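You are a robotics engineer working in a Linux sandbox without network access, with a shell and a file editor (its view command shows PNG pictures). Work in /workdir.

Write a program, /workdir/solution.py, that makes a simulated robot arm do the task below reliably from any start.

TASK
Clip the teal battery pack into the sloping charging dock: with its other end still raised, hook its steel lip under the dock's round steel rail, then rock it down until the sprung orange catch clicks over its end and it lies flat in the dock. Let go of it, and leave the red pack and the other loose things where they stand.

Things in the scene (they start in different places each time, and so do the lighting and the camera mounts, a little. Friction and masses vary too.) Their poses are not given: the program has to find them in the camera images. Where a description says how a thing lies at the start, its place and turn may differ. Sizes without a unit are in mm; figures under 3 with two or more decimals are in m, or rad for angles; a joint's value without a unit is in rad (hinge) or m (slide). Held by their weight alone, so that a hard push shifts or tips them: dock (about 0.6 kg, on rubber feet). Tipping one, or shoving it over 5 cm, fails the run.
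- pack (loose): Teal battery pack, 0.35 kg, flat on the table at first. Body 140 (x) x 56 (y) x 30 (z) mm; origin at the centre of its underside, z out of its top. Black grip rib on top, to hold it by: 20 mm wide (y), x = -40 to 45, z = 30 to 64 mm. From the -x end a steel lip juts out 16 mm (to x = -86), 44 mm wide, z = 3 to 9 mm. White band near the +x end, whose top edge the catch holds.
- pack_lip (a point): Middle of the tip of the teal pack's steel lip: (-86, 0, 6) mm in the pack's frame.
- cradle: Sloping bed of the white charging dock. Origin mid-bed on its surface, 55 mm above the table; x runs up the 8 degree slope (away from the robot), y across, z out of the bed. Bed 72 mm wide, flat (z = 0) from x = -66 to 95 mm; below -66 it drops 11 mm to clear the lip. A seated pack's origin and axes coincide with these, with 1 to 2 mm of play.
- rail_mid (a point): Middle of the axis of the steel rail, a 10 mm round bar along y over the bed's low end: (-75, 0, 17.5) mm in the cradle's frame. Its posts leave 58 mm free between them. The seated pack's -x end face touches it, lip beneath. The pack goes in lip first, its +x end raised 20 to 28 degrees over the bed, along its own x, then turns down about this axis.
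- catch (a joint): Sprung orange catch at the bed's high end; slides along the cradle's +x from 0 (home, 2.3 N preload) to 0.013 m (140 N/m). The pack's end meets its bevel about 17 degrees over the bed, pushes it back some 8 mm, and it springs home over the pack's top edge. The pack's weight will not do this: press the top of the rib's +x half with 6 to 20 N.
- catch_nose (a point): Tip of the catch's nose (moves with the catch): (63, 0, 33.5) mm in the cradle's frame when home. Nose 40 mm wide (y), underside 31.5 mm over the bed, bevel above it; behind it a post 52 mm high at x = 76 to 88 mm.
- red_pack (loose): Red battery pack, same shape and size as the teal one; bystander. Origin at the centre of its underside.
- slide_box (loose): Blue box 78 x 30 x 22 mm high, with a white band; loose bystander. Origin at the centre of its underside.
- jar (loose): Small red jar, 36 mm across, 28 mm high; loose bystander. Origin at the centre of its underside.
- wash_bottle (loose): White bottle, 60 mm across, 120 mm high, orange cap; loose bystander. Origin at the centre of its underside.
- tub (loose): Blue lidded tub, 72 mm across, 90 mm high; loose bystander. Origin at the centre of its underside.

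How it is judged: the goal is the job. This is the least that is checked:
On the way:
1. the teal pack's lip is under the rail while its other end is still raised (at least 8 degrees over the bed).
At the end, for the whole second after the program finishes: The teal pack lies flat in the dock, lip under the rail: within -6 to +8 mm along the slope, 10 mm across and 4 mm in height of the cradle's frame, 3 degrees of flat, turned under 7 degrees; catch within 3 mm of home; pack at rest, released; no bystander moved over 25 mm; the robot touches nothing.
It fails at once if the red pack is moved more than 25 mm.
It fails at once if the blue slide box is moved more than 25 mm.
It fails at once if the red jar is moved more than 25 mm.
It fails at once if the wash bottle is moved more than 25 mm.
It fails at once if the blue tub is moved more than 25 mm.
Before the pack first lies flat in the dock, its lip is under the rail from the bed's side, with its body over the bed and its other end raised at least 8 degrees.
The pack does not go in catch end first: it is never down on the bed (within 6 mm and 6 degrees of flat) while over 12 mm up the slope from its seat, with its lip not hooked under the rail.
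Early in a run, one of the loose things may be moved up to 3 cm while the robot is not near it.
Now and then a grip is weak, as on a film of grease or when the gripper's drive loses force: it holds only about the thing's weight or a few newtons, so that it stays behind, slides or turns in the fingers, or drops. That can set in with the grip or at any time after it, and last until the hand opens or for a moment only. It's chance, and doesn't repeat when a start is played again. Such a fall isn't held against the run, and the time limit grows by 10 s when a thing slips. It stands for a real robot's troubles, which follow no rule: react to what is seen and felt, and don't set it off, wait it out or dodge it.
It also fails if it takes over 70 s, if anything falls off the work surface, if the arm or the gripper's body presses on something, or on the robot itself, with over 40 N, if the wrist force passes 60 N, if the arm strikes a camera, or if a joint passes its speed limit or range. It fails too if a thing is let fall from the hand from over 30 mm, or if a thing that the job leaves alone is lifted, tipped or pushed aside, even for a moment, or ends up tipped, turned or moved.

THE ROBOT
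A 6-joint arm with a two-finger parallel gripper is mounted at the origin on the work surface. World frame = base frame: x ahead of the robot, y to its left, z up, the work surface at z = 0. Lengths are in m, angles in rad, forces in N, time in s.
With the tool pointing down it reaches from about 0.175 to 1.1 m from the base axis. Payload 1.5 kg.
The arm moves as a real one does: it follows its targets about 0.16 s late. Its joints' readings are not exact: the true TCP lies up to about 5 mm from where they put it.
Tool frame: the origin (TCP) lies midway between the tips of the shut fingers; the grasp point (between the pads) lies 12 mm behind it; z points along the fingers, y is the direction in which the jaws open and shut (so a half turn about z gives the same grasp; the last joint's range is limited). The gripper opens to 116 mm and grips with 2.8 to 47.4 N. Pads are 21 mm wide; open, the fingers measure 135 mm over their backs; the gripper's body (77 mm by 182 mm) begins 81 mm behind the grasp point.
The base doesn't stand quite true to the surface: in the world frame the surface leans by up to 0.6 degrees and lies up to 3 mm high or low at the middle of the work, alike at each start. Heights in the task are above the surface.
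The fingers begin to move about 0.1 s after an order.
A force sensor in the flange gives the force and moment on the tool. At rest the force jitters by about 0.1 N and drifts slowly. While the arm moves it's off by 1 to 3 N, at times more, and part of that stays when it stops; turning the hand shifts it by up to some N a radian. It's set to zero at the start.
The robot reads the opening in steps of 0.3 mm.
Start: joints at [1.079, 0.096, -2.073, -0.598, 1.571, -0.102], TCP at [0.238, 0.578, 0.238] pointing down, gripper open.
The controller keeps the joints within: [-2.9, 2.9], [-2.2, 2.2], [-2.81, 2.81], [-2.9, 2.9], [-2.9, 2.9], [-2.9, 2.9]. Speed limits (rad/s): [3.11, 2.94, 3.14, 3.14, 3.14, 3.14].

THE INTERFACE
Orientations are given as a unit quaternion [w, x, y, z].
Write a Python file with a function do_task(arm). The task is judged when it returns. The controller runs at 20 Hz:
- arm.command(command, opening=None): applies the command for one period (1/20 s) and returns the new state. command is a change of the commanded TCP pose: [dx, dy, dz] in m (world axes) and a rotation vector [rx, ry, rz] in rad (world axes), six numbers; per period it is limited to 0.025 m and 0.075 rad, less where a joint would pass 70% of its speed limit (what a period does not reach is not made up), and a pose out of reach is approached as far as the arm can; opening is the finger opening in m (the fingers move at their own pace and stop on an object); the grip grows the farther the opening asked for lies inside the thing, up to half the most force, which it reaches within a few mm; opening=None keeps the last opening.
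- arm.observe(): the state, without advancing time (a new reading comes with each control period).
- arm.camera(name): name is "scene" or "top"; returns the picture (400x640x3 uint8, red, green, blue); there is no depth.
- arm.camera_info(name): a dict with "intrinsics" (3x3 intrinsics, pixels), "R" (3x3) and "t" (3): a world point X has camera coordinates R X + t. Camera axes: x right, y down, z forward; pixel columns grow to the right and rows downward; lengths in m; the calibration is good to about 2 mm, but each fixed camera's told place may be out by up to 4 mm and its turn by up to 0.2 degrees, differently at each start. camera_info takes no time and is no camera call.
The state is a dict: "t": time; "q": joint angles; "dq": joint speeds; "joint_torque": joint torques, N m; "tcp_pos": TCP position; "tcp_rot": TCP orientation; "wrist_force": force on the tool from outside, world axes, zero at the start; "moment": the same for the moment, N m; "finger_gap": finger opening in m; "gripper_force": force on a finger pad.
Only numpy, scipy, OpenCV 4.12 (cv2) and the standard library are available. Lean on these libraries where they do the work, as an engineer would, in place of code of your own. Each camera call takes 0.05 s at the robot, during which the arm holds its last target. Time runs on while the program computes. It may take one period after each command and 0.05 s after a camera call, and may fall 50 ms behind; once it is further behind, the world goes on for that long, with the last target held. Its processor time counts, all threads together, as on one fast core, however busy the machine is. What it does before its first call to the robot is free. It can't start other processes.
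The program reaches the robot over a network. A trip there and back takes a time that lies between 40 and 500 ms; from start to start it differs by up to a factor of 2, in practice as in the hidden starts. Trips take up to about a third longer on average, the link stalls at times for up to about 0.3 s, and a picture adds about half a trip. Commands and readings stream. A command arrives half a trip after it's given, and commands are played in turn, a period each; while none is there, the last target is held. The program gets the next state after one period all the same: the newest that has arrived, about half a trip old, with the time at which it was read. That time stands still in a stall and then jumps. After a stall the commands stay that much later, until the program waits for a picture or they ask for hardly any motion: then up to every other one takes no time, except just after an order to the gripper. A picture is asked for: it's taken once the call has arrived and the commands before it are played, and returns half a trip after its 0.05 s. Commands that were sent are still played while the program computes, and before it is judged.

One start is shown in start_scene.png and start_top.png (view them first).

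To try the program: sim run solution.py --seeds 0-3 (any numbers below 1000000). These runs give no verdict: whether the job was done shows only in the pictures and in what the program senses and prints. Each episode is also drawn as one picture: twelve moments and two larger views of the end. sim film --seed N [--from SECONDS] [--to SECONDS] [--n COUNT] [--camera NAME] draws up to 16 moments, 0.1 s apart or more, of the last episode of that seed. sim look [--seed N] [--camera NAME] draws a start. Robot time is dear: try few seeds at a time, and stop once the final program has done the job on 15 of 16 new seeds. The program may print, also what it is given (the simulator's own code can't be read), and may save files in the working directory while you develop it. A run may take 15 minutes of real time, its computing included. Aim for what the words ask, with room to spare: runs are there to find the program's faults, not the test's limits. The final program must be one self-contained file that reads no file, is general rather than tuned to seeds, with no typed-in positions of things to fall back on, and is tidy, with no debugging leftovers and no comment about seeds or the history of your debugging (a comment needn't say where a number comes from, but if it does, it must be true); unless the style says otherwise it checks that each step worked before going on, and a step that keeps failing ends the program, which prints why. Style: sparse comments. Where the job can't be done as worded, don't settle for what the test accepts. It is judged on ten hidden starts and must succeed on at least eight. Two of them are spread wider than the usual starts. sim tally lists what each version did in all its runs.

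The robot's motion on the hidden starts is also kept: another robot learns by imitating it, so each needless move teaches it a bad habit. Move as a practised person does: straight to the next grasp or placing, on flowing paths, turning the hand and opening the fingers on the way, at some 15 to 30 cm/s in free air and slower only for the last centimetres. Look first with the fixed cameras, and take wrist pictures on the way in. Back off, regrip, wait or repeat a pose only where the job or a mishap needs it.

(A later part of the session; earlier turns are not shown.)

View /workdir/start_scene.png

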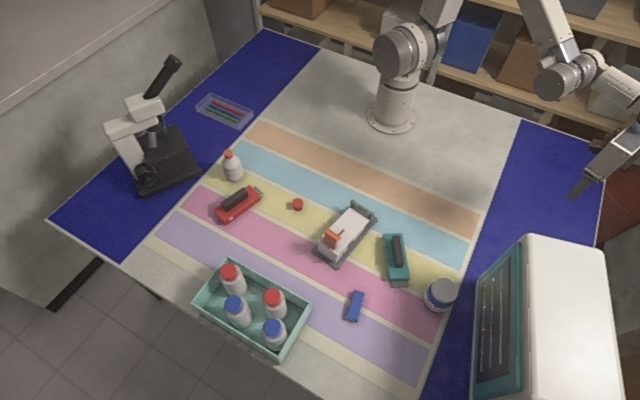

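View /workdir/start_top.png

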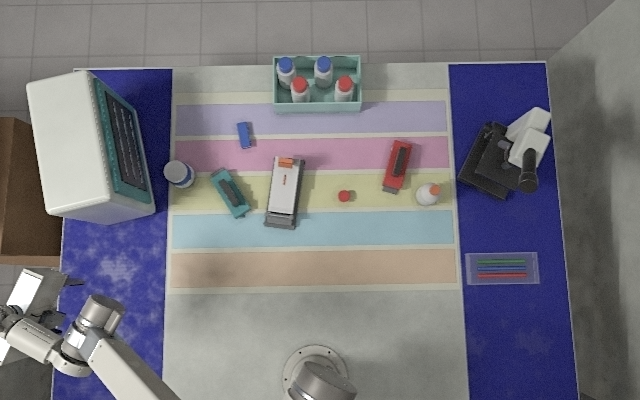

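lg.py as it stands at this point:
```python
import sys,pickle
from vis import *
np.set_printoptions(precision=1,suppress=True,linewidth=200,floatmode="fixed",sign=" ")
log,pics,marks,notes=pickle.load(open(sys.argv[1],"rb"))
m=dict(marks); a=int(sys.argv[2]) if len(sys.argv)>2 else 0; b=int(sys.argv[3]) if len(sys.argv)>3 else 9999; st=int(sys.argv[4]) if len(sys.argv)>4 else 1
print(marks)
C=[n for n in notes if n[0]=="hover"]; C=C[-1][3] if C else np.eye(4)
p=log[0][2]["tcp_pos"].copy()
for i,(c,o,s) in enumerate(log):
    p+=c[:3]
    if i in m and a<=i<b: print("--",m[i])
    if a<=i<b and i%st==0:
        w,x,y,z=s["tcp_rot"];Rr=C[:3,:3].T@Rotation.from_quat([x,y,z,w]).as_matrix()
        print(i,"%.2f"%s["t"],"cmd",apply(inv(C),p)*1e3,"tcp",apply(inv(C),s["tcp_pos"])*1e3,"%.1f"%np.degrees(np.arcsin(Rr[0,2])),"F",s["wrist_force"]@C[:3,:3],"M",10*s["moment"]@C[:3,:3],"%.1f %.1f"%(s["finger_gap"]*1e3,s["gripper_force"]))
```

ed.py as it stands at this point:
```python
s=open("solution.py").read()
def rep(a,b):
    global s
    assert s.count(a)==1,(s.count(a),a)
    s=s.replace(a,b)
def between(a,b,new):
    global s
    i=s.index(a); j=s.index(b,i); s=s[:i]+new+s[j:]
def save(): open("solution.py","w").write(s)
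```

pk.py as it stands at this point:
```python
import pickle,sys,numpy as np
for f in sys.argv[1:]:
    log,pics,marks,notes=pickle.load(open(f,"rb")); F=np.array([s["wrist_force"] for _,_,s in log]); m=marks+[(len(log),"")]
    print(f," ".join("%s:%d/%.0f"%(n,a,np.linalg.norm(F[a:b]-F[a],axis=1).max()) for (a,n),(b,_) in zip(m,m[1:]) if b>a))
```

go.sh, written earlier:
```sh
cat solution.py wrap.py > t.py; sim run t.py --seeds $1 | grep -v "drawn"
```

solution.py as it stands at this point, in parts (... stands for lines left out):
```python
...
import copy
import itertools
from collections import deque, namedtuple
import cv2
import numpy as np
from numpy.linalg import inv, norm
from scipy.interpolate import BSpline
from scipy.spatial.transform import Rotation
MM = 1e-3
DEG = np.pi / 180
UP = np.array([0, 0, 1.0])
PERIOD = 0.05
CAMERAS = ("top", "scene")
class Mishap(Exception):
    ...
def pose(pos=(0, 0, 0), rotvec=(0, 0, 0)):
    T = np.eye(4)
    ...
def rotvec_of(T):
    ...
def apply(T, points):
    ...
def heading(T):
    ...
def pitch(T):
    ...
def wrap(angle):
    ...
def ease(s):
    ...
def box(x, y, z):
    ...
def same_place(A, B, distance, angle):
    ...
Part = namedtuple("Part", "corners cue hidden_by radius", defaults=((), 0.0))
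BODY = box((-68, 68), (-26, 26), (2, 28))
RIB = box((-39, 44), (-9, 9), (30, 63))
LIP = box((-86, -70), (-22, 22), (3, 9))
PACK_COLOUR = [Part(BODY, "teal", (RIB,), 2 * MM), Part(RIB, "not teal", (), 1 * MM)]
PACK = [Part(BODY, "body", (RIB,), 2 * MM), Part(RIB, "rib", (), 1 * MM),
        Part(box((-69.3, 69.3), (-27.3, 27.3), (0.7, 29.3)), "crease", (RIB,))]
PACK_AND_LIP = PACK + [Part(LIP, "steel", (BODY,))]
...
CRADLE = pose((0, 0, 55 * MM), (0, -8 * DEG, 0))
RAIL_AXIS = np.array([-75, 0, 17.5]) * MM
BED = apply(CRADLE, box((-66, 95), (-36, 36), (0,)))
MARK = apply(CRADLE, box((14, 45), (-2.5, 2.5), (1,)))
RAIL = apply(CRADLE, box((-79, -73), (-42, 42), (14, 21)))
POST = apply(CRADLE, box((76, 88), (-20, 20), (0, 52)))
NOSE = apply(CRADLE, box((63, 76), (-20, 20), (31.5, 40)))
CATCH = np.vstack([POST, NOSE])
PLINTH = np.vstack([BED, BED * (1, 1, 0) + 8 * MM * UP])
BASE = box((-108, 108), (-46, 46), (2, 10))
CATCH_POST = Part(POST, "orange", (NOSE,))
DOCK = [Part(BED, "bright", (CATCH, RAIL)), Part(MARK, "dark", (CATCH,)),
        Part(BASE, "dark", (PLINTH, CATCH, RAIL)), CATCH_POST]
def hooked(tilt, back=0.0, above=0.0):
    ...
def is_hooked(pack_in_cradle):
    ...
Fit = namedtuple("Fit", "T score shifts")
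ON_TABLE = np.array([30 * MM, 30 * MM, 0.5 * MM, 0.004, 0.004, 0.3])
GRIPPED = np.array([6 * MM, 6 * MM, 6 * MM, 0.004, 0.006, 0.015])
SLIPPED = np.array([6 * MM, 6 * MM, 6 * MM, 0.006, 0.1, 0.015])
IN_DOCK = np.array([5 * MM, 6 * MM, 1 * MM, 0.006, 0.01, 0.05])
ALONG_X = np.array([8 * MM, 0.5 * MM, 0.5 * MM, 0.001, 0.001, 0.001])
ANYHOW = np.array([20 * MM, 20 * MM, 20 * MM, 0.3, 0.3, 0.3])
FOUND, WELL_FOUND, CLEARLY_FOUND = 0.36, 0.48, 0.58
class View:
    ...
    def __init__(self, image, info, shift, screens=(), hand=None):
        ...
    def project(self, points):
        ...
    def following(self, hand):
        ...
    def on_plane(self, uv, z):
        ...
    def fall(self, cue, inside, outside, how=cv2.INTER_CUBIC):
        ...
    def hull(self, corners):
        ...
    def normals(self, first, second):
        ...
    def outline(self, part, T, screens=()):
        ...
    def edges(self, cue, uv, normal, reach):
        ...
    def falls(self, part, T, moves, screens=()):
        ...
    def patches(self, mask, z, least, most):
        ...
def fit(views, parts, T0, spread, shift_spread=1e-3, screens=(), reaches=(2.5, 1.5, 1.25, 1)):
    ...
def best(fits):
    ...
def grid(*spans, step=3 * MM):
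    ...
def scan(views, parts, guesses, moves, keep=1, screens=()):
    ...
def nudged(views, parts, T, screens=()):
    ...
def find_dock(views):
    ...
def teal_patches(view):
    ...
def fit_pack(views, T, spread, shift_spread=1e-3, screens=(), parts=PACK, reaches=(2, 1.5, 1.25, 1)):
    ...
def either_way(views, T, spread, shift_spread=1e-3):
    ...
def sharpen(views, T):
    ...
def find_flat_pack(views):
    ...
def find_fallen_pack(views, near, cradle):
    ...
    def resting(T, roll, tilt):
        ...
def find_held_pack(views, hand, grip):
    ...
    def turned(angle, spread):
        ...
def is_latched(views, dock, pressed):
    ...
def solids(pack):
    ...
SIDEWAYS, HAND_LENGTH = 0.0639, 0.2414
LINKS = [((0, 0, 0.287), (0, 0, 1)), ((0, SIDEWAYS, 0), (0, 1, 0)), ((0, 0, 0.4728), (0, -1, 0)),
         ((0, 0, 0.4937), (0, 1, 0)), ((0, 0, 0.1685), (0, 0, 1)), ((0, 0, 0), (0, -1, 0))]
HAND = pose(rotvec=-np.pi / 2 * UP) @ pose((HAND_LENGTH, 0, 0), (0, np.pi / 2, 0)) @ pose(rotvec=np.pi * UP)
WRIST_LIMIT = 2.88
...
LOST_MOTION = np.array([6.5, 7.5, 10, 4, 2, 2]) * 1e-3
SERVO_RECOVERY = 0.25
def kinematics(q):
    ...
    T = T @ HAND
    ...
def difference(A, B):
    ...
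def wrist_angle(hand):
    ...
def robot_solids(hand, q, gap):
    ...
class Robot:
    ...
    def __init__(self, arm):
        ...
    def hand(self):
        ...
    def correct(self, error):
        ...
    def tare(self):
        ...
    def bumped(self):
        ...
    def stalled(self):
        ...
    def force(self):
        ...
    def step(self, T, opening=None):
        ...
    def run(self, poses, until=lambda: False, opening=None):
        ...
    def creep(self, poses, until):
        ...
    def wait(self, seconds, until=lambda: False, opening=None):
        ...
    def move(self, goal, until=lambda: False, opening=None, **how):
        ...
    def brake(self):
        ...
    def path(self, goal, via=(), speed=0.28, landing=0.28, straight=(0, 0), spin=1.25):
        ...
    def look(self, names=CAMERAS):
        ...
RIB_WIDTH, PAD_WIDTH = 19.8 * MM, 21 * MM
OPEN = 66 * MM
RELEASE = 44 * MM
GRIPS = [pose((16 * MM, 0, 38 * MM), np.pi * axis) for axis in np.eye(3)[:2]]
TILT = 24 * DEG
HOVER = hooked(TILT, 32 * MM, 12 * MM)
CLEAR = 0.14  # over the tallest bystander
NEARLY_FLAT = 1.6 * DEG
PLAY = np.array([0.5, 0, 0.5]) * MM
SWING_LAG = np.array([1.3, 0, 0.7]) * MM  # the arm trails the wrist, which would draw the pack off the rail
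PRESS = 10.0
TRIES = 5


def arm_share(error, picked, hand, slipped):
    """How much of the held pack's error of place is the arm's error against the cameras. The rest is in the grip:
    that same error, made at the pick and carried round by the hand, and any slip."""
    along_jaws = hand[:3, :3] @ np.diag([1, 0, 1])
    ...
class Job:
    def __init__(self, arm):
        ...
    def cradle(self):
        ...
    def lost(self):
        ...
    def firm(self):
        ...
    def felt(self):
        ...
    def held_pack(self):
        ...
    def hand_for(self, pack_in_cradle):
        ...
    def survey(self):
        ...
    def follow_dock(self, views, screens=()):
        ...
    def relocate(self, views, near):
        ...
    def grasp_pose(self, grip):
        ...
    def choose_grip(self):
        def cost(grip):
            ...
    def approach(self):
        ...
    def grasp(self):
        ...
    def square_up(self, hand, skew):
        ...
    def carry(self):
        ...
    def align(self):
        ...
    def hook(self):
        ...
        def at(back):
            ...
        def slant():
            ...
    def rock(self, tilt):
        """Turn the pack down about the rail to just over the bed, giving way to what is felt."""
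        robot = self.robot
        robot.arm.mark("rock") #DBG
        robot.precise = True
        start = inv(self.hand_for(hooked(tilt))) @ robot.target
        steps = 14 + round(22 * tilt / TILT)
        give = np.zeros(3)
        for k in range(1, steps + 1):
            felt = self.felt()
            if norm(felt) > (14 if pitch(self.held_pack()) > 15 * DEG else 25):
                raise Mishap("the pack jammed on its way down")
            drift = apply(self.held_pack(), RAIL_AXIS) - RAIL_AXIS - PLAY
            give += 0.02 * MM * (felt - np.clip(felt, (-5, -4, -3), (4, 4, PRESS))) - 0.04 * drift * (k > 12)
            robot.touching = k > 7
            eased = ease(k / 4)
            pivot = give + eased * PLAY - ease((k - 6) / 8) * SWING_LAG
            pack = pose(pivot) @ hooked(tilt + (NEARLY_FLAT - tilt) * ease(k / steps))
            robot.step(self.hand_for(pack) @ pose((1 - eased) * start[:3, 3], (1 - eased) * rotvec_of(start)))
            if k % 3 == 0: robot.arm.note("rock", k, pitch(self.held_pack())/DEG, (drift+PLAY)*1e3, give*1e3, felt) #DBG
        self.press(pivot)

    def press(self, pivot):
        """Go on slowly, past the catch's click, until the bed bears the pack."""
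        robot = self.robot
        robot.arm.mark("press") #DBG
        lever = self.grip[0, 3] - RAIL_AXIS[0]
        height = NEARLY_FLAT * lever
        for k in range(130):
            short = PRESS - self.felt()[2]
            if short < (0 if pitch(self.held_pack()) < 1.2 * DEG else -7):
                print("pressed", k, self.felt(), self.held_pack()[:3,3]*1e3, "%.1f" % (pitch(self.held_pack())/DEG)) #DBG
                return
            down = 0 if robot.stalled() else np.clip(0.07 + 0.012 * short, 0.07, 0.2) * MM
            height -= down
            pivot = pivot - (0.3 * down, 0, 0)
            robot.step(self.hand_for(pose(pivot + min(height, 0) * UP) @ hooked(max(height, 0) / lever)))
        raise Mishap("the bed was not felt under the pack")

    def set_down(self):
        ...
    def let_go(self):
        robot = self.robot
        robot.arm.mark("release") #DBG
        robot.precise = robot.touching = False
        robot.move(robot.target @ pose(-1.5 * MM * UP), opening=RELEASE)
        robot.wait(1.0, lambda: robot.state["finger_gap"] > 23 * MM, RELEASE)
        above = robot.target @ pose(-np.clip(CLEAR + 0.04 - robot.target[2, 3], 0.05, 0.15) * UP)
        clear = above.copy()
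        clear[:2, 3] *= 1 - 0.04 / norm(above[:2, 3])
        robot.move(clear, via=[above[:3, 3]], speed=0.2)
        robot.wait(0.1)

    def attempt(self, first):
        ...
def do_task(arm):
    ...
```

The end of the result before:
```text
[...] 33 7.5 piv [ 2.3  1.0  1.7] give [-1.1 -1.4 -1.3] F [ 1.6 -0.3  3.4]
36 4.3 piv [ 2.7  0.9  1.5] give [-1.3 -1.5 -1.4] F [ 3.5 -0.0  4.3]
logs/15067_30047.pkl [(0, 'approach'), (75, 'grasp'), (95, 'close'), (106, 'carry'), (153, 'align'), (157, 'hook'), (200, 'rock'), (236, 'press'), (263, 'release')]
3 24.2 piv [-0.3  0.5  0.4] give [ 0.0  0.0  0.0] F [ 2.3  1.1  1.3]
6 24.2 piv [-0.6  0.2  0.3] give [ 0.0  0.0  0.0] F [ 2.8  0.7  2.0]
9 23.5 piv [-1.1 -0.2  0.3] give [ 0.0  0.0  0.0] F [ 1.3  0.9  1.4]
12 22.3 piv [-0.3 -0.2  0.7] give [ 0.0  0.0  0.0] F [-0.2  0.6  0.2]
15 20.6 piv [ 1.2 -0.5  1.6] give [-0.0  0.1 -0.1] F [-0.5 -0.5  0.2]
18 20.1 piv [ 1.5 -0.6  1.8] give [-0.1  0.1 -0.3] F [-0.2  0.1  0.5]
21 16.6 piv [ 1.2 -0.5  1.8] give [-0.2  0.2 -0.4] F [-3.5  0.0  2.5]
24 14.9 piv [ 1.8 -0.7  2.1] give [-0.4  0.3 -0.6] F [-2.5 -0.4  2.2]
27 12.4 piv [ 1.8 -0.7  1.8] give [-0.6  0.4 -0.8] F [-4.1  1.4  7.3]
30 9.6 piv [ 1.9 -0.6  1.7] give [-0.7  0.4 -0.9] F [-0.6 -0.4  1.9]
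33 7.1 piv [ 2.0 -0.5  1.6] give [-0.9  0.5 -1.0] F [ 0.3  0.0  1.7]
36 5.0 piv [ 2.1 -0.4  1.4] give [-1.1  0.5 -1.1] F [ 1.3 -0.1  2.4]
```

```bash
cd /workdir && python lg.py logs/15073_30049.pkl 196 246 1; python lg.py logs/14813_22753.pkl 234 252 1; python lg.py logs/15067_30047.pkl 236 275 2; python lg.py logs/15073_30049.pkl 330 368 2; sim film --seed 9 --from 12.6 --to 14.2 --n 12 --camera scene
```

```text
[(0, 'approach'), (58, 'grasp'), (78, 'close'), (88, 'carry'), (157, 'align'), (161, 'hook'), (216, 'rock'), (236, 'release'), (261, 'grasp'), (279, 'close'), (290, 'rock'), (321, 'press'), (359, 'release')]
196 12.11 cmd [-10.0  -4.1  72.2] tcp [-7.4 -3.8 73.9] 23.8 F [-2.8  2.2 -3.6] M [-0.3  7.5 -0.0] 20.1 23.4
197 12.12 cmd [-10.2  -4.1  72.1] tcp [-7.4 -3.8 73.9] 23.8 F [-2.6  2.5 -3.8] M [-0.3  7.5 -0.0] 20.1 23.4
198 12.24 cmd [-10.5  -4.1  71.9] tcp [-8.2 -3.8 73.6] 23.8 F [-2.2  2.4 -3.8] M [-0.3  7.6  0.1] 20.1 23.4
199 12.28 cmd [-10.8  -4.1  71.8] tcp [-8.3 -3.8 73.5] 23.8 F [-2.0  2.0 -3.8] M [-0.3  7.5  0.1] 20.1 23.4
200 12.34 cmd [-11.1  -4.1  71.7] tcp [-8.7 -3.7 73.3] 23.8 F [-2.3  2.7 -3.4] M [-0.4  7.5  0.1] 20.1 23.4
201 12.39 cmd [-11.3  -4.1  71.6] tcp [-9.0 -3.7 73.2] 23.8 F [-2.0  2.5 -3.2] M [-0.5  7.1  0.0] 20.1 23.4
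202 12.44 cmd [-11.6  -4.1  71.5] tcp [-9.2 -3.7 73.1] 23.8 F [-2.0  2.0 -3.2] M [-0.4  6.7 -0.0] 20.1 23.4
203 12.49 cmd [-11.9  -4.1  71.3] tcp [-9.4 -3.8 73.1] 23.8 F [-2.5  1.8 -2.8] M [-1.3  7.3 -0.0] 20.1 23.4
204 12.53 cmd [-12.2  -4.1  71.2] tcp [-9.6 -3.9 73.0] 23.8 F [-2.5  1.5 -3.3] M [-1.5  7.1 -0.2] 20.1 23.4
205 12.59 cmd [-12.4  -4.1  71.1] tcp [-9.9 -4.0 72.9] 23.8 F [-2.0  1.4 -3.0] M [-1.8  7.0 -0.1] 20.1 23.4
206 12.63 cmd [-12.7  -4.1  71.0] tcp [-10.2  -4.0  72.8] 23.8 F [-2.2  1.4 -3.4] M [-2.0  7.0 -0.2] 20.1 23.4
207 12.68 cmd [-13.0  -4.1  70.8] tcp [-10.4  -4.0  72.7] 23.8 F [-2.2  1.2 -2.9] M [-2.3  6.8 -0.2] 20.1 23.4
208 12.74 cmd [-13.3  -4.1  70.7] tcp [-10.6  -4.0  72.7] 23.8 F [-1.4  1.2 -2.5] M [-2.2  5.2 -0.0] 20.1 23.3
209 12.79 cmd [-13.5  -4.1  70.6] tcp [-10.7  -4.0  72.7] 23.9 F [-1.4  1.6 -2.3] M [-1.6  3.4  0.2] 20.1 23.3
210 12.83 cmd [-13.5  -4.1  70.6] tcp [-10.8  -4.0  72.7] 23.9 F [-1.0  1.4 -1.9] M [-1.3  1.8  0.3] 20.1 23.3
211 12.89 cmd [-13.5  -4.1  70.6] tcp [-10.9  -4.0  72.7] 23.9 F [ 0.4  1.9 -0.9] M [-0.8 -0.4  0.6] 20.1 23.3
212 12.93 cmd [-13.5  -4.1  70.6] tcp [-11.0  -4.0  72.7] 23.9 F [ 1.2  1.8 -0.3] M [-0.4 -2.4  0.8] 20.1 23.3
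213 12.99 cmd [-13.5  -4.1  70.6] tcp [-11.1  -4.1  72.7] 24.0 F [ 2.1  1.9  0.2] M [ 0.1 -5.3  1.1] 20.1 23.3
214 13.03 cmd [-13.5  -4.1  70.6] tcp [-11.2  -4.1  72.7] 24.0 F [ 2.6  2.5  0.2] M [ 0.2 -6.3  1.1] 20.1 23.3
215 13.08 cmd [-13.5  -4.1  70.6] tcp [-11.6  -4.1  72.5] 24.0 F [ 1.7  2.3 -0.2] M [-0.7 -3.7  0.9] 20.1 23.3
-- rock
216 13.14 cmd [-7.7 -7.9 75.6] tcp [-12.0  -4.0  72.2] 23.9 F [ 1.4  1.8 -0.5] M [-1.1 -3.9  0.8] 20.1 23.3
217 13.19 cmd [-7.0 -7.7 75.9] tcp [-12.2  -3.9  72.1] 23.9 F [ 1.3  1.3 -0.1] M [-1.3 -4.4  0.8] 20.1 23.3
218 13.24 cmd [-6.3 -7.0 75.4] tcp [-12.4  -3.9  72.0] 23.9 F [ 1.1  1.2 -0.3] M [-1.2 -3.8  0.7] 20.1 23.3
219 13.29 cmd [-6.1 -6.5 74.6] tcp [-12.5  -3.8  71.9] 23.9 F [ 1.4  1.6 -0.6] M [-1.3 -4.2  0.7] 20.1 23.3
220 13.33 cmd [-6.2 -6.1 73.6] tcp [-12.5  -3.9  71.9] 23.9 F [ 1.6  1.5 -0.4] M [-0.8 -4.8  0.8] 20.1 23.3
221 13.38 cmd [-6.2 -5.7 72.6] tcp [-12.7  -3.9  71.8] 23.9 F [ 1.7  1.7 -0.4] M [ 0.1 -5.2  0.9] 20.1 23.3
222 13.43 cmd [-6.1 -5.4 71.5] tcp [-13.1  -4.1  71.6] 23.7 F [ 0.7  2.5 -0.5] M [ 0.1 -3.1  0.9] 20.1 23.4
223 13.48 cmd [-5.7 -5.4 70.6] tcp [-13.0  -4.1  71.3] 23.5 F [-0.0  2.1 -2.3] M [-2.2 -0.2  0.5] 20.1 23.3
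224 13.54 cmd [-5.3 -5.4 69.7] tcp [-12.4  -4.0  70.9] 23.1 F [-2.5  1.8 -3.3] M [-1.6  6.1 -0.0] 20.1 23.4
225 13.57 cmd [-4.9 -5.4 68.7] tcp [-11.9  -4.1  70.8] 22.9 F [-3.7  2.0 -4.5] M [-1.4  8.3 -0.1] 20.1 23.4
226 13.62 cmd [-4.5 -5.4 67.6] tcp [-10.7  -4.1  71.0] 22.7 F [-3.0  2.5 -3.6] M [-0.4  7.0 -0.0] 20.1 23.4
227 13.62 cmd [-4.0 -5.4 66.4] tcp [-10.7  -4.1  71.0] 22.7 F [-3.0  2.5 -3.6] M [-0.4  7.0 -0.0] 20.1 23.4
228 13.74 cmd [-3.3 -5.4 65.2] tcp [-8.3 -4.4 70.8] 21.7 F [-3.1  1.9 -4.1] M [-0.2  7.0 -0.2] 20.1 23.4
229 13.79 cmd [-2.6 -5.4 64.0] tcp [-7.5 -4.4 70.3] 21.2 F [-3.2  2.2 -3.5] M [-0.3  6.8 -0.1] 20.1 23.4
230 13.84 cmd [-1.9 -5.4 62.8] tcp [-6.6 -4.5 69.9] 20.7 F [-3.2  2.3 -3.6] M [-0.2  6.8 -0.1] 20.1 23.4
231 13.88 cmd [-1.2 -5.3 61.5] tcp [-5.9 -4.5 69.6] 20.3 F [-3.0  2.7 -3.6] M [-0.2  6.5  0.0] 20.1 23.4
232 13.93 cmd [-0.5 -5.3 60.2] tcp [-5.2 -4.8 69.0] 19.6 F [-6.1  1.7 -0.1] M [-0.1  7.2  0.0] 20.1 23.4
233 13.97 cmd [ 0.2 -5.3 58.9] tcp [-4.4 -5.3 68.8] 19.2 F [-5.4  2.6  3.0] M [ 0.7  4.0  0.6] 19.8 23.7
234 14.04 cmd [ 0.7 -5.1 57.2] tcp [-3.4 -5.5 67.8] 18.2 F [-5.9  3.7  2.9] M [ 2.6  4.1  1.6] 19.8 23.7
235 14.09 cmd [ 0.9 -4.6 54.7] tcp [-2.2 -5.8 67.4] 17.5 F [-10.3   7.0  17.5] M [ 10.3   3.2   4.5] 19.8 23.7
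-- release
236 14.13 cmd [ 0.6 -4.5 54.7] tcp [-1.2 -6.5 67.1] 16.9 F [-2.2  2.2  2.0] M [-1.3  2.6 -0.4] 19.8 23.7
237 14.19 cmd [ 0.3 -4.4 54.9] tcp [-1.7 -5.9 64.4] 15.6 F [-6.4  2.9 -0.9] M [-0.4  9.7 -0.4] 19.8 23.7
238 14.22 cmd [ 0.1 -4.3 55.3] tcp [-1.4 -5.5 63.2] 15.0 F [-6.3  1.9  3.1] M [-1.1  8.0 -0.5] 19.8 23.7
239 14.29 cmd [-0.1 -4.2 55.6] tcp [-0.1 -5.5 61.8] 13.8 F [-5.8  2.6  5.2] M [ 2.3  7.6 -0.3] 19.8 23.7
240 14.34 cmd [-0.3 -4.2 55.9] tcp [ 0.9 -5.6 60.6] 13.0 F [-5.1  3.2  6.9] M [ 3.6  7.4 -0.5] 19.8 23.7
241 14.39 cmd [-0.4 -4.1 55.9] tcp [ 1.7 -5.7 59.6] 12.2 F [-9.4  3.8 10.6] M [  5.4  13.8   0.2] 19.8 23.7
242 14.44 cmd [-0.5 -4.1 55.9] tcp [ 2.8 -5.4 59.0] 11.7 F [-2.1  1.9 -0.1] M [-0.1  2.3 -0.0] 21.9 0.0
243 14.48 cmd [-0.6 -4.1 55.9] tcp [ 2.9 -5.0 58.3] 11.4 F [-2.1  2.0 -0.1] M [-0.2  2.2 -0.0] 26.0 0.0
244 14.53 cmd [-0.7 -4.0 56.4] tcp [ 2.6 -4.6 57.7] 11.2 F [-2.1  2.1 -0.1] M [-0.3  2.2 -0.1] 30.9 0.0
245 14.58 cmd [-1.2 -4.0 58.5] tcp [ 1.9 -4.3 57.0] 11.0 F [-2.2  2.2  0.3] M [-0.4  2.3  0.1] 38.3 0.0
[(0, 'approach'), (70, 'grasp'), (91, 'close'), (101, 'carry'), (168, 'align'), (171, 'hook'), (222, 'rock'), (245, 'release'), (270, 'grasp'), (288, 'close'), (299, 'rock'), (332, 'press'), (340, 'release')]
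234 14.23 cmd [ 15.5   0.1  75.3] tcp [  8.0   0.1  80.4] 22.0 F [-3.4  1.2 -2.9] M [-0.3  6.4  0.2] 19.8 23.6
235 14.28 cmd [ 16.3   0.1  74.0] tcp [  9.1   0.0  79.9] 21.4 F [-3.8  1.5 -3.0] M [-0.3  6.2  0.3] 19.8 23.6
236 14.33 cmd [ 17.0   0.0  72.6] tcp [ 10.3   0.1  79.4] 20.9 F [-3.4  0.6 -3.6] M [-0.3  6.1  0.2] 19.8 23.6
237 14.39 cmd [17.8 -0.0 71.1] tcp [ 11.8   0.2  78.8] 20.1 F [-3.4  0.5 -2.8] M [-0.2  5.8  0.2] 19.8 23.6
238 14.44 cmd [18.4 -0.1 69.6] tcp [ 13.0   0.4  78.1] 19.4 F [-3.4  0.8 -2.8] M [-0.2  5.7  0.2] 19.8 23.6
239 14.47 cmd [19.1 -0.2 68.1] tcp [ 13.7   0.4  77.5] 18.9 F [-3.2  1.1 -2.6] M [-0.2  5.5  0.1] 19.8 23.6
240 14.53 cmd [19.7 -0.2 66.5] tcp [ 14.7   0.5  76.6] 18.1 F [-6.0  0.0  1.8] M [-1.4  6.4 -0.6] 19.8 23.6
241 14.58 cmd [20.3 -0.3 64.9] tcp [ 16.5   0.7  76.1] 17.3 F [-5.9 -1.2  4.3] M [-4.7  3.1 -2.3] 19.8 23.7
242 14.64 cmd [20.8 -0.4 63.3] tcp [ 17.6   0.8  74.8] 16.3 F [-5.9 -0.6  4.4] M [-4.8  4.1 -2.2] 19.8 23.7
243 14.68 cmd [21.3 -0.5 61.6] tcp [ 18.2   0.8  73.6] 15.6 F [-6.4 -0.9  5.3] M [-4.0  4.1 -1.9] 19.8 23.7
244 14.72 cmd [21.7 -0.6 60.0] tcp [ 19.7   1.1  73.5] 15.0 F [-10.0  -3.8  19.1] M [-12.0   3.9  -4.5] 19.8 23.7
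-- release
245 14.79 cmd [21.2 -0.8 59.7] tcp [ 22.1   2.2  73.4] 14.1 F [-8.0 -4.2 22.6] M [-12.4  -0.2  -4.9] 19.8 23.8
246 14.84 cmd [20.8 -0.9 59.7] tcp [ 23.8   2.8  73.0] 13.3 F [-9.0 -4.5 27.7] M [-14.5  -0.1  -5.3] 19.8 23.8
247 14.89 cmd [20.5 -1.0 59.8] tcp [ 23.3   3.4  70.9] 12.0 F [-8.6  1.9  2.6] M [  1.2  13.7   0.8] 19.8 23.6
248 14.93 cmd [20.2 -1.1 60.0] tcp [ 22.4   2.3  68.4] 11.3 F [-5.6  0.8  0.6] M [-0.2  9.6  0.5] 19.8 23.6
249 14.96 cmd [19.9 -1.2 60.1] tcp [ 21.8   1.3  66.4] 10.6 F [-4.8  1.9  1.1] M [ 0.4  8.0  0.4] 19.8 23.6
250 15.04 cmd [19.7 -1.2 60.0] tcp [ 22.5   0.6  64.0] 9.5 F [-4.6  0.8  3.9] M [ 0.6  6.3 -0.3] 20.1 4.1
251 15.08 cmd [19.6 -1.3 59.9] tcp [ 23.0   0.1  63.2] 9.1 F [-1.7  1.0  0.8] M [-0.2  1.7  0.3] 22.9 0.0
[(0, 'approach'), (75, 'grasp'), (95, 'close'), (106, 'carry'), (153, 'align'), (157, 'hook'), (200, 'rock'), (236, 'press'), (263, 'release')]
-- press
236 14.01 cmd [10.3 -3.5 38.4] tcp [12.2 -4.4 47.4] 4.5 F [ 2.1  0.4 -1.8] M [-2.2 -1.7  0.1] 19.8 23.7
238 14.09 cmd [10.3 -3.5 38.0] tcp [12.7 -4.2 45.5] 3.6 F [ 3.8  1.0 -1.2] M [-1.5 -5.5 -0.2] 19.8 23.7
240 14.20 cmd [10.3 -3.5 37.7] tcp [12.7 -3.9 43.1] 2.6 F [ 4.4  0.9  0.0] M [-1.1 -5.9  0.0] 19.8 23.7
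242 14.32 cmd [10.2 -3.5 37.5] tcp [13.0 -4.0 41.8] 2.1 F [ 5.0  2.5  6.0] M [ 1.6 -6.3 -0.7] 19.8 23.7
244 14.40 cmd [10.2 -3.5 37.3] tcp [13.1 -4.1 41.4] 1.9 F [ 5.8  1.8  6.2] M [ 2.2 -7.5 -0.2] 19.8 23.7
246 14.51 cmd [10.2 -3.5 37.2] tcp [13.2 -4.1 41.1] 1.7 F [ 6.2  2.0  6.4] M [ 2.7 -8.0 -0.2] 19.8 23.7
248 14.62 cmd [10.2 -3.5 37.0] tcp [13.3 -4.1 40.8] 1.5 F [ 6.7  1.7  5.8] M [ 2.9 -8.5 -0.3] 19.8 23.7
250 14.70 cmd [10.2 -3.5 36.9] tcp [13.4 -4.1 40.6] 1.3 F [ 6.4  2.0  6.2] M [ 2.8 -8.5 -0.4] 19.8 23.7
252 14.82 cmd [10.2 -3.4 36.7] tcp [13.4 -4.2 40.5] 1.2 F [ 6.7  2.7  6.1] M [ 2.9 -9.0 -0.5] 19.8 23.7
254 14.92 cmd [10.2 -3.4 36.6] tcp [13.5 -4.2 40.3] 1.1 F [ 6.7  2.0  6.0] M [ 3.1 -9.2 -0.4] 19.8 23.7
256 15.00 cmd [10.2 -3.4 36.4] tcp [13.5 -4.2 40.2] 1.0 F [ 8.2  1.6  4.2] M [  2.0 -11.9  -0.5] 19.8 23.7
258 15.11 cmd [10.2 -3.4 36.2] tcp [12.7 -4.1 39.6] 0.8 F [ 7.3  0.7  4.9] M [-0.3 -8.3  0.2] 19.8 23.7
260 15.21 cmd [10.2 -3.4 36.1] tcp [12.8 -4.2 39.5] 0.7 F [ 6.3  1.0  4.7] M [ 0.9 -7.0  0.2] 19.8 23.7
262 15.30 cmd [10.1 -3.5 36.0] tcp [12.8 -4.2 39.4] 0.7 F [ 4.5  1.8  7.2] M [ 2.9 -4.4  0.2] 19.8 23.7
-- release
264 15.40 cmd [ 9.9 -3.6 36.9] tcp [12.8 -4.2 39.4] 0.6 F [  2.4   2.8  11.5] M [ 5.9 -0.7  0.5] 19.8 23.7
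266 15.51 cmd [ 9.7 -3.7 38.1] tcp [12.8 -4.3 39.3] 0.5 F [-1.5  4.9 19.1] M [ 11.0   6.6   0.4] 19.8 23.8
268 15.58 cmd [ 9.6 -3.7 38.7] tcp [12.8 -4.3 39.3] 0.4 F [-2.6  5.1 20.6] M [ 12.4   8.5   0.3] 19.8 23.8
270 15.71 cmd [ 9.6 -3.8 38.8] tcp [11.8 -4.3 38.6] 0.2 F [-0.1  1.4 -0.4] M [-0.0  1.9  0.1] 21.9 0.0
272 15.78 cmd [ 9.5 -3.8 39.5] tcp [11.2 -3.9 38.1] 0.1 F [ 1.9  0.6  0.1] M [-0.3  1.2  0.3] 30.0 0.0
274 15.90 cmd [ 9.4 -3.7 46.6] tcp [11.0 -3.8 38.0] 0.0 F [ 1.0  0.4 -0.1] M [-0.1  1.2  0.3] 42.0 0.0
[(0, 'approach'), (58, 'grasp'), (78, 'close'), (88, 'carry'), (157, 'align'), (161, 'hook'), (216, 'rock'), (236, 'release'), (261, 'grasp'), (279, 'close'), (290, 'rock'), (321, 'press'), (359, 'release')]
330 20.14 cmd [ 9.1 -3.0 37.9] tcp [12.4 -4.2 41.6] 1.5 F [ 1.5  2.1  5.7] M [-0.4 -4.1 -0.2] 19.8 23.7
332 20.24 cmd [ 9.1 -3.0 37.6] tcp [12.4 -4.3 41.4] 1.3 F [ 1.9  2.0  5.6] M [-0.1 -4.5 -0.2] 19.8 23.7
334 20.33 cmd [ 9.1 -3.0 37.4] tcp [12.5 -4.3 41.2] 1.2 F [ 2.1  2.2  6.0] M [ 0.1 -4.8 -0.3] 19.8 23.7
336 20.44 cmd [ 9.1 -3.0 37.2] tcp [12.6 -4.3 41.0] 1.1 F [ 1.8  2.5  6.6] M [ 0.3 -5.1 -0.3] 19.8 23.7
338 20.54 cmd [ 9.1 -3.0 36.9] tcp [12.6 -4.3 40.8] 0.9 F [ 2.0  1.7  6.9] M [ 0.6 -5.4 -0.4] 19.8 23.7
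340 20.63 cmd [ 9.1 -3.0 36.7] tcp [12.7 -4.3 40.6] 0.8 F [ 2.4  1.9  7.0] M [ 0.8 -5.6 -0.4] 19.8 23.7
342 20.74 cmd [ 9.1 -3.0 36.5] tcp [12.7 -4.3 40.4] 0.6 F [ 2.6  2.2  7.1] M [ 1.1 -5.8 -0.4] 19.8 23.7
344 20.83 cmd [ 9.0 -3.1 36.4] tcp [12.8 -4.3 40.2] 0.5 F [ 2.6  1.9  7.2] M [ 1.3 -6.0 -0.6] 19.8 23.7
346 20.86 cmd [ 8.8 -3.2 36.3] tcp [12.8 -4.3 40.1] 0.5 F [ 2.9  2.4  7.6] M [ 1.4 -6.1 -0.5] 19.8 23.7
348 21.04 cmd [ 8.5 -3.0 36.0] tcp [12.9 -4.3 39.8] 0.3 F [ 3.1  2.1  7.5] M [ 1.9 -6.2 -0.7] 19.8 23.7
350 21.14 cmd [ 7.8 -2.5 35.4] tcp [12.8 -4.2 39.6] 0.2 F [ 3.5  1.3  5.0] M [-1.0 -8.0 -0.1] 19.8 23.7
352 21.23 cmd [ 7.0 -2.1 34.8] tcp [12.8 -4.2 39.5] 0.2 F [ 4.3  0.9  5.5] M [ -1.9 -10.5   0.1] 19.8 23.7
354 21.33 cmd [ 6.3 -1.7 34.1] tcp [12.8 -4.2 39.3] 0.2 F [ 5.3  0.7  6.6] M [ -2.3 -11.5   0.2] 19.8 23.7
356 21.44 cmd [ 5.7 -1.3 33.6] tcp [12.7 -4.1 39.0] 0.2 F [ 6.2  0.9  6.8] M [ -3.0 -13.5   0.4] 19.8 23.7
358 21.54 cmd [ 5.0 -0.9 33.0] tcp [12.6 -4.1 38.8] 0.1 F [  3.5   2.0  11.1] M [ 0.2 -8.0  0.2] 19.8 23.7
-- release
360 21.64 cmd [ 6.1 -1.4 34.5] tcp [12.6 -4.1 38.8] 0.2 F [  0.3   5.8  17.0] M [ 8.4 -1.1  0.1] 19.8 23.7
362 21.74 cmd [ 6.9 -1.7 36.1] tcp [12.7 -4.2 38.8] 0.2 F [-2.7  8.2 22.1] M [ 14.8   4.3   0.3] 19.8 23.7
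364 21.84 cmd [ 7.4 -1.9 36.9] tcp [12.7 -4.2 38.7] 0.2 F [-4.0  9.7 24.5] M [ 17.7   6.8   0.1] 19.8 23.7
366 21.94 cmd [ 7.7 -2.1 37.3] tcp [11.6 -4.1 38.1] -0.0 F [-3.0  2.9 -1.4] M [ 0.3  1.6  0.1] 25.3 0.0
picture: /workdir/pics/part_5_9.png
```

```bash
cd /workdir && cat > e3.py <<'E'
from ed import *
rep('''            felt = self.felt()
            if norm(felt) > (14 if pitch(self.held_pack()) > 15 * DEG else 25):
                raise Mishap("the pack jammed on its way down")
''','''            if norm(self.felt()) > JAM and not robot.wait(0.6, lambda: norm(self.felt()) < JAM):
                raise Mishap("the pack jammed on its way down")
            felt = self.felt()
''')
rep("PRESS = 10.0\n","PRESS, JAM = 10.0, 18.0\n")
rep('''        lever = self.grip''','''        robot.precise = False
        lever = self.grip''')
rep('''            short = PRESS - self.felt()[2]
            if short < (0 if pitch(self.held_pack()) < 1.2 * DEG else -7):
''','''            load = self.felt()[2]
            rise = (robot.state["wrist_force"] - robot.recent[2]["wrist_force"]) @ self.cradle[:3, 2]
            if load > JAM or (load > PRESS and rise > 2.5 and pitch(self.held_pack()) < 1.2 * DEG):
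''')
rep("np.clip(0.07 + 0.012 * short, 0.07, 0.2)","np.clip(0.22 - 0.012 * load, 0.1, 0.2)")
rep('''        robot.move(robot.target @ pose(-1.5 * MM * UP), opening=RELEASE)
''','''        robot.run([robot.target @ pose(-k * MM * UP) for k in (1, 2, 3)], opening=RELEASE)
''')
save()
E
python e3.py; sh go.sh 9,10,0; python pk.py $(ls -t logs/*|head -3)
```

```text
seed 9: ran (19.62 s, 0.71 s of it while the program computed)
  peaks (forces smoothed over 0.04 s; joint_speed as a share of its limit): {'wrist_N': 21.81, 'joint_speed': 0.34}
  printed:
    pack [ 17.96 -15.68  -0.  ] 0.4 0.64
    pack [-0.82 -0.82 -0.  ] 0.4 0.66
    dock [-0.2  -0.17 -0.02] -0.0 0.66
    skew 0.0 q6 -0.10
      held scores 0.77 0.78 [ 0.01 -0.69 -0.07]
    dock [-0.46  0.13 -0.  ] 0.0 0.60
    held [6.89 5.35 3.83] [ 0.   -0.12 -0.29] 0.77 lag [-0.01  0.73  0.7 ] q6 2.15 2.15
    offset [3.94 4.95 1.69]
    touch 0.4 0.7 [ 1.64 -0.    0.28] 10
    pressed 34 [ 5.09  0.26 12.43] [ 2.88 -0.67  0.23] 0.2
    dock [2.65 0.47 0.11] 0.2 0.61
    final [ 0.47 -2.45 -0.14] [-0.04 -0.03  0.63] 0.69 [0.4  0.25] catch -0.7 0.64
    The pack is latched in the dock.
    logs/15149_1027.pkl
seed 10: ran (18.86 s, 0.72 s of it while the program computed)
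  peaks (forces smoothed over 0.04 s; joint_speed as a share of its limit): {'wrist_N': 26.86, 'joint_speed': 0.45}
  printed:
    pack [ 0.62 -0.66 -0.  ] 0.1 0.64
    dock [-15.33   7.46   0.02] 0.5 0.67
    skew 0.0 q6 1.16
      held scores 0.74 0.74 [ 0.02  0.69 -0.12]
    dock [-0.16  1.21  0.01] -0.4 0.59
    held [4.75 3.69 3.42] [0.02 0.07 0.15] 0.74 lag [0.17 0.74 1.06] q6 -0.67 -0.67
    offset [0.92 4.34 1.07]
    touch 0.4 0.4 [1.71 0.65 0.09] 3
    pressed 27 [ 3.27  1.1  12.96] [ 1.77 -0.07 -0.09] 0.3
    dock [ 1.54  0.13 -0.02] -0.2 0.62
    final [ 0.3  -1.79  0.17] [ 0.    0.03 -0.57] 0.63 [0.36 0.22] catch -0.0 0.34
    The pack is latched in the dock.
    logs/15148_1029.pkl
seed 0: ran (19.82 s, 0.7 s of it while the program computed)
  peaks (forces smoothed over 0.04 s; joint_speed as a share of its limit): {'wrist_N': 13.03, 'joint_speed': 0.42}
  printed:
    pack [ 0.96  1.06 -0.01] 0.0 0.53
    dock [-0.05 -0.52  0.  ] 0.2 0.60
    skew -3.6 q6 -2.88
    wedged -3.306784989040745 0.021012
      held scores 0.75 0.76 [-0.01  1.97 -0.14]
    dock [-0.2   0.74  0.02] -0.3 0.58
    held [-3.17  5.62  0.16] [0.01 0.11 0.83] 0.75 lag [-0.04  0.55  0.99] q6 -0.23 -0.23
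    offset [-1.36  5.17  0.64]
    touch 0.2 0.5 [1.08 0.29 0.59] 29
      again [5.85 0.3  1.93] 18
    pressed 18 [-4.15 -0.28 12.32] [2.25 0.75 0.09] 0.3
    dock [ 2.13  0.78 -0.03] 0.1 0.59
    final [ 0.29 -2.5  -0.  ] [0.   0.01 0.09] 0.67 [0.3  0.23] catch -0.6 0.27
    The pack is latched in the dock.
    logs/15150_1030.pkl
3 run
logs/15150_1030.pkl approach:0/8 grasp:57/2 close:77/9 carry:115/10 align:191/2 hook:195/8 rock:244/9 press:280/13 release:298/15
logs/15149_1027.pkl approach:0/4 grasp:58/2 close:78/5 carry:88/10 align:156/2 hook:160/2 rock:210/8 press:246/4 release:280/15
logs/15148_1029.pkl approach:0/3 grasp:75/2 close:95/2 carry:106/8 align:153/2 hook:157/2 rock:203/9 press:239/13 release:266/15
```

```bash
cd /workdir && cat > wrapf.py <<'E'

_task2 = _task
def _task(a):
    cmd = a.command; st = dict(on=False, done=False, n=0)
    def command(c, opening=None):
        m = dict((n, i) for i, n in reversed(a.marks))
        if not st["done"] and PH in m and len(a.log) >= m[PH] + AT:
            st["n"] += 1
            if (opening or 0) > 0.025: st["done"] = True
            elif st["n"] > DUR: st["done"] = True; opening = 0.0
            else: opening = OP
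        return cmd(c, opening)
    a.command = command
    _task2(a)
E
inj(){ (cat solution.py wrap.py wrapf.py; echo "PH,AT,DUR,OP='$2',$3,$4,$5") > f$1.py; sim run f$1.py --seeds $1 | grep -v drawn; }
inj 12 carry 28 999 0.0202 > o1 & inj 13 carry 25 5 0.0200 > o2 & inj 14 hook 15 999 0.0199 > o3 & wait; cat o1 o2 o3
```

```text
seed 12: ran (58.0 s, 7.44 s of it while the program computed)
  peaks (forces smoothed over 0.04 s; joint_speed as a share of its limit): {'wrist_N': 7.5, 'joint_speed': 0.55}
  printed:
    pack [ -8.22 -20.1   -0.02] 0.6 0.80
    pack [-0.24 -0.01 -0.  ] -0.0 0.80
    dock [-0.03 -0.1  -0.01] -0.1 0.62
    skew 0.0 q6 0.48
    Attempt 1: the grip has gone weak.
    dock [-0.37  1.52  0.01] -0.2 0.41
    final [ 5.27 -4.39 -0.09] [ 0.02 -0.02 -0.13] 0.00 [0.01 0.  ] catch -0.5 0.30
    relocate 0.4239078147957879
    found [ 601.45 -188.87   22.55] [-7.06 -2.18 17.05] 0.4206585152473102 [ 32.17  99.51 -37.14] [-4.93  5.11 27.04]
    skew 0.0 q6 2.49
    Attempt 2: no firm grip on the rib.
    dock [ 0.52 -0.81  0.04] 0.3 0.50
    final [ 3.58 -4.25  0.04] [ 0.02 -0.06 -0.21] 0.00 [0. 0.] catch 0.3 0.26
    relocate 0.3850697567348096
    found [ 601.55 -188.97   22.38] [-7.13 -2.75 17.05] 0.42141207264717406 [ 32.26  99.43 -37.32] [-4.95  4.54 27.04]
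    skew 0.0 q6 2.49
    Attempt 3: no firm grip on the rib.
    dock [ 0.3  -1.05  0.03] 0.7 0.53
    final [ 3.57 -4.27  0.04] [ 0.02 -0.06 -0.13] 0.00 [0. 0.] catch 0.0 0.25
    relocate 0.3213061097171106
    found [ 600.4  -189.16   23.45] [-7.81 -0.05 16.61] 0.41662458240492917 [ 31.31  99.05 -36.12] [-5.88  7.19 26.67]
    skew 0.0 q6 2.51
    Attempt 4: no firm grip on the rib.
    dock [ 0.3  -1.43  0.01] 0.6 0.46
    final [ 3.58 -4.31  0.05] [ 0.02 -0.06 -0.17] 0.00 [0. 0.] catch 0.0 0.28
    relocate 0.381811262361382
    found [ 600.97 -188.82   23.09] [-7.15 -1.55 17.05] 0.4216615639408069 [ 31.77  99.48 -36.54] [-5.07  5.75 27.06]
    skew 0.0 q6 2.49
    Attempt 5: no firm grip on the rib.
    dock [ 0.52 -1.31 -0.  ] 0.7 0.50
    final [ 3.61 -4.31  0.06] [ 0.02 -0.06 -0.2 ] 0.00 [0. 0.] catch 0.0 0.26
    relocate 0.3998687039758875
    found [ 601.32 -189.     22.71] [-7.6  -2.5  17.14] 0.4170384903199193 [ 32.08  99.36 -36.97] [-5.43  4.75 27.16]
    Stopped: the pack is still not latched after 5 attempts.
    logs/15206_3409.pkl
1 run
seed 13: ran (18.6 s, 0.68 s of it while the program computed)
  peaks (forces smoothed over 0.04 s; joint_speed as a share of its limit): {'wrist_N': 28.71, 'joint_speed': 0.3}
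  printed:
    pack [-0.28 -0.62 -0.  ] -0.0 0.60
    dock [ 16.64 -18.59  -0.04] -0.2 0.71
    skew 0.0 q6 0.33
      held scores 0.66 0.66 [ 0.03 -0.4   0.35]
    dock [0.05 0.69 0.05] 0.2 0.66
    held [0.82 4.82 1.06] [ 0.01 -0.03  0.41] 0.66 lag [0.15 0.46 0.84] q6 -0.38 -0.38
    offset [-0.43  4.98 -0.06]
    touch -0.7 0.5 [ 1.36 -0.    0.6 ] 24
      again [ 3.7  -0.85  1.38] 20
    pressed 27 [ 2.85 -1.63 13.52] [ 1.46  0.86 -0.28] 0.5
    dock [1.09 0.46 0.02] 0.5 0.62
    final [-0.24 -0.77  0.08] [-0.    0.09 -0.63] 0.71 [0.3  0.24] catch -0.5 0.35
    The pack is latched in the dock.
    logs/15175_3401.pkl
1 run
seed 14: ran (23.56 s, 0.73 s of it while the program computed)
  peaks (forces smoothed over 0.04 s; joint_speed as a share of its limit): {'wrist_N': 11.43, 'joint_speed': 0.32}
  printed:
    pack [ 0.46  1.21 -0.  ] 0.3 0.58
    dock [-13.42   7.35   0.04] -0.1 0.82
    skew 0.0 q6 1.43
      held scores 0.66 0.66 [ 0.01  0.95 -0.12]
    dock [-0.02  0.48 -0.01] -0.0 0.76
    held [4.76 7.71 1.28] [-0.    0.    0.24] 0.66 lag [0.15 0.14 0.89] q6 -0.19 -0.19
    offset [ 0.04  6.83 -1.15]
    touch -1.9 0.5 [ 1.88 -0.01 -0.84] -24
    pressed 81 [ 4.98 -0.61 10.06] [-1.6   1.2  -9.42] 0.1
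    dock [-4.48  1.49 -0.02] -0.0 0.69
    final [ 0.26  4.62 -0.01] [-0.    0.04  3.6 ] 0.49 [0.25 0.23] catch -0.6 0.51
    The pack is latched in the dock.
    logs/15178_3404.pkl
1 run
```

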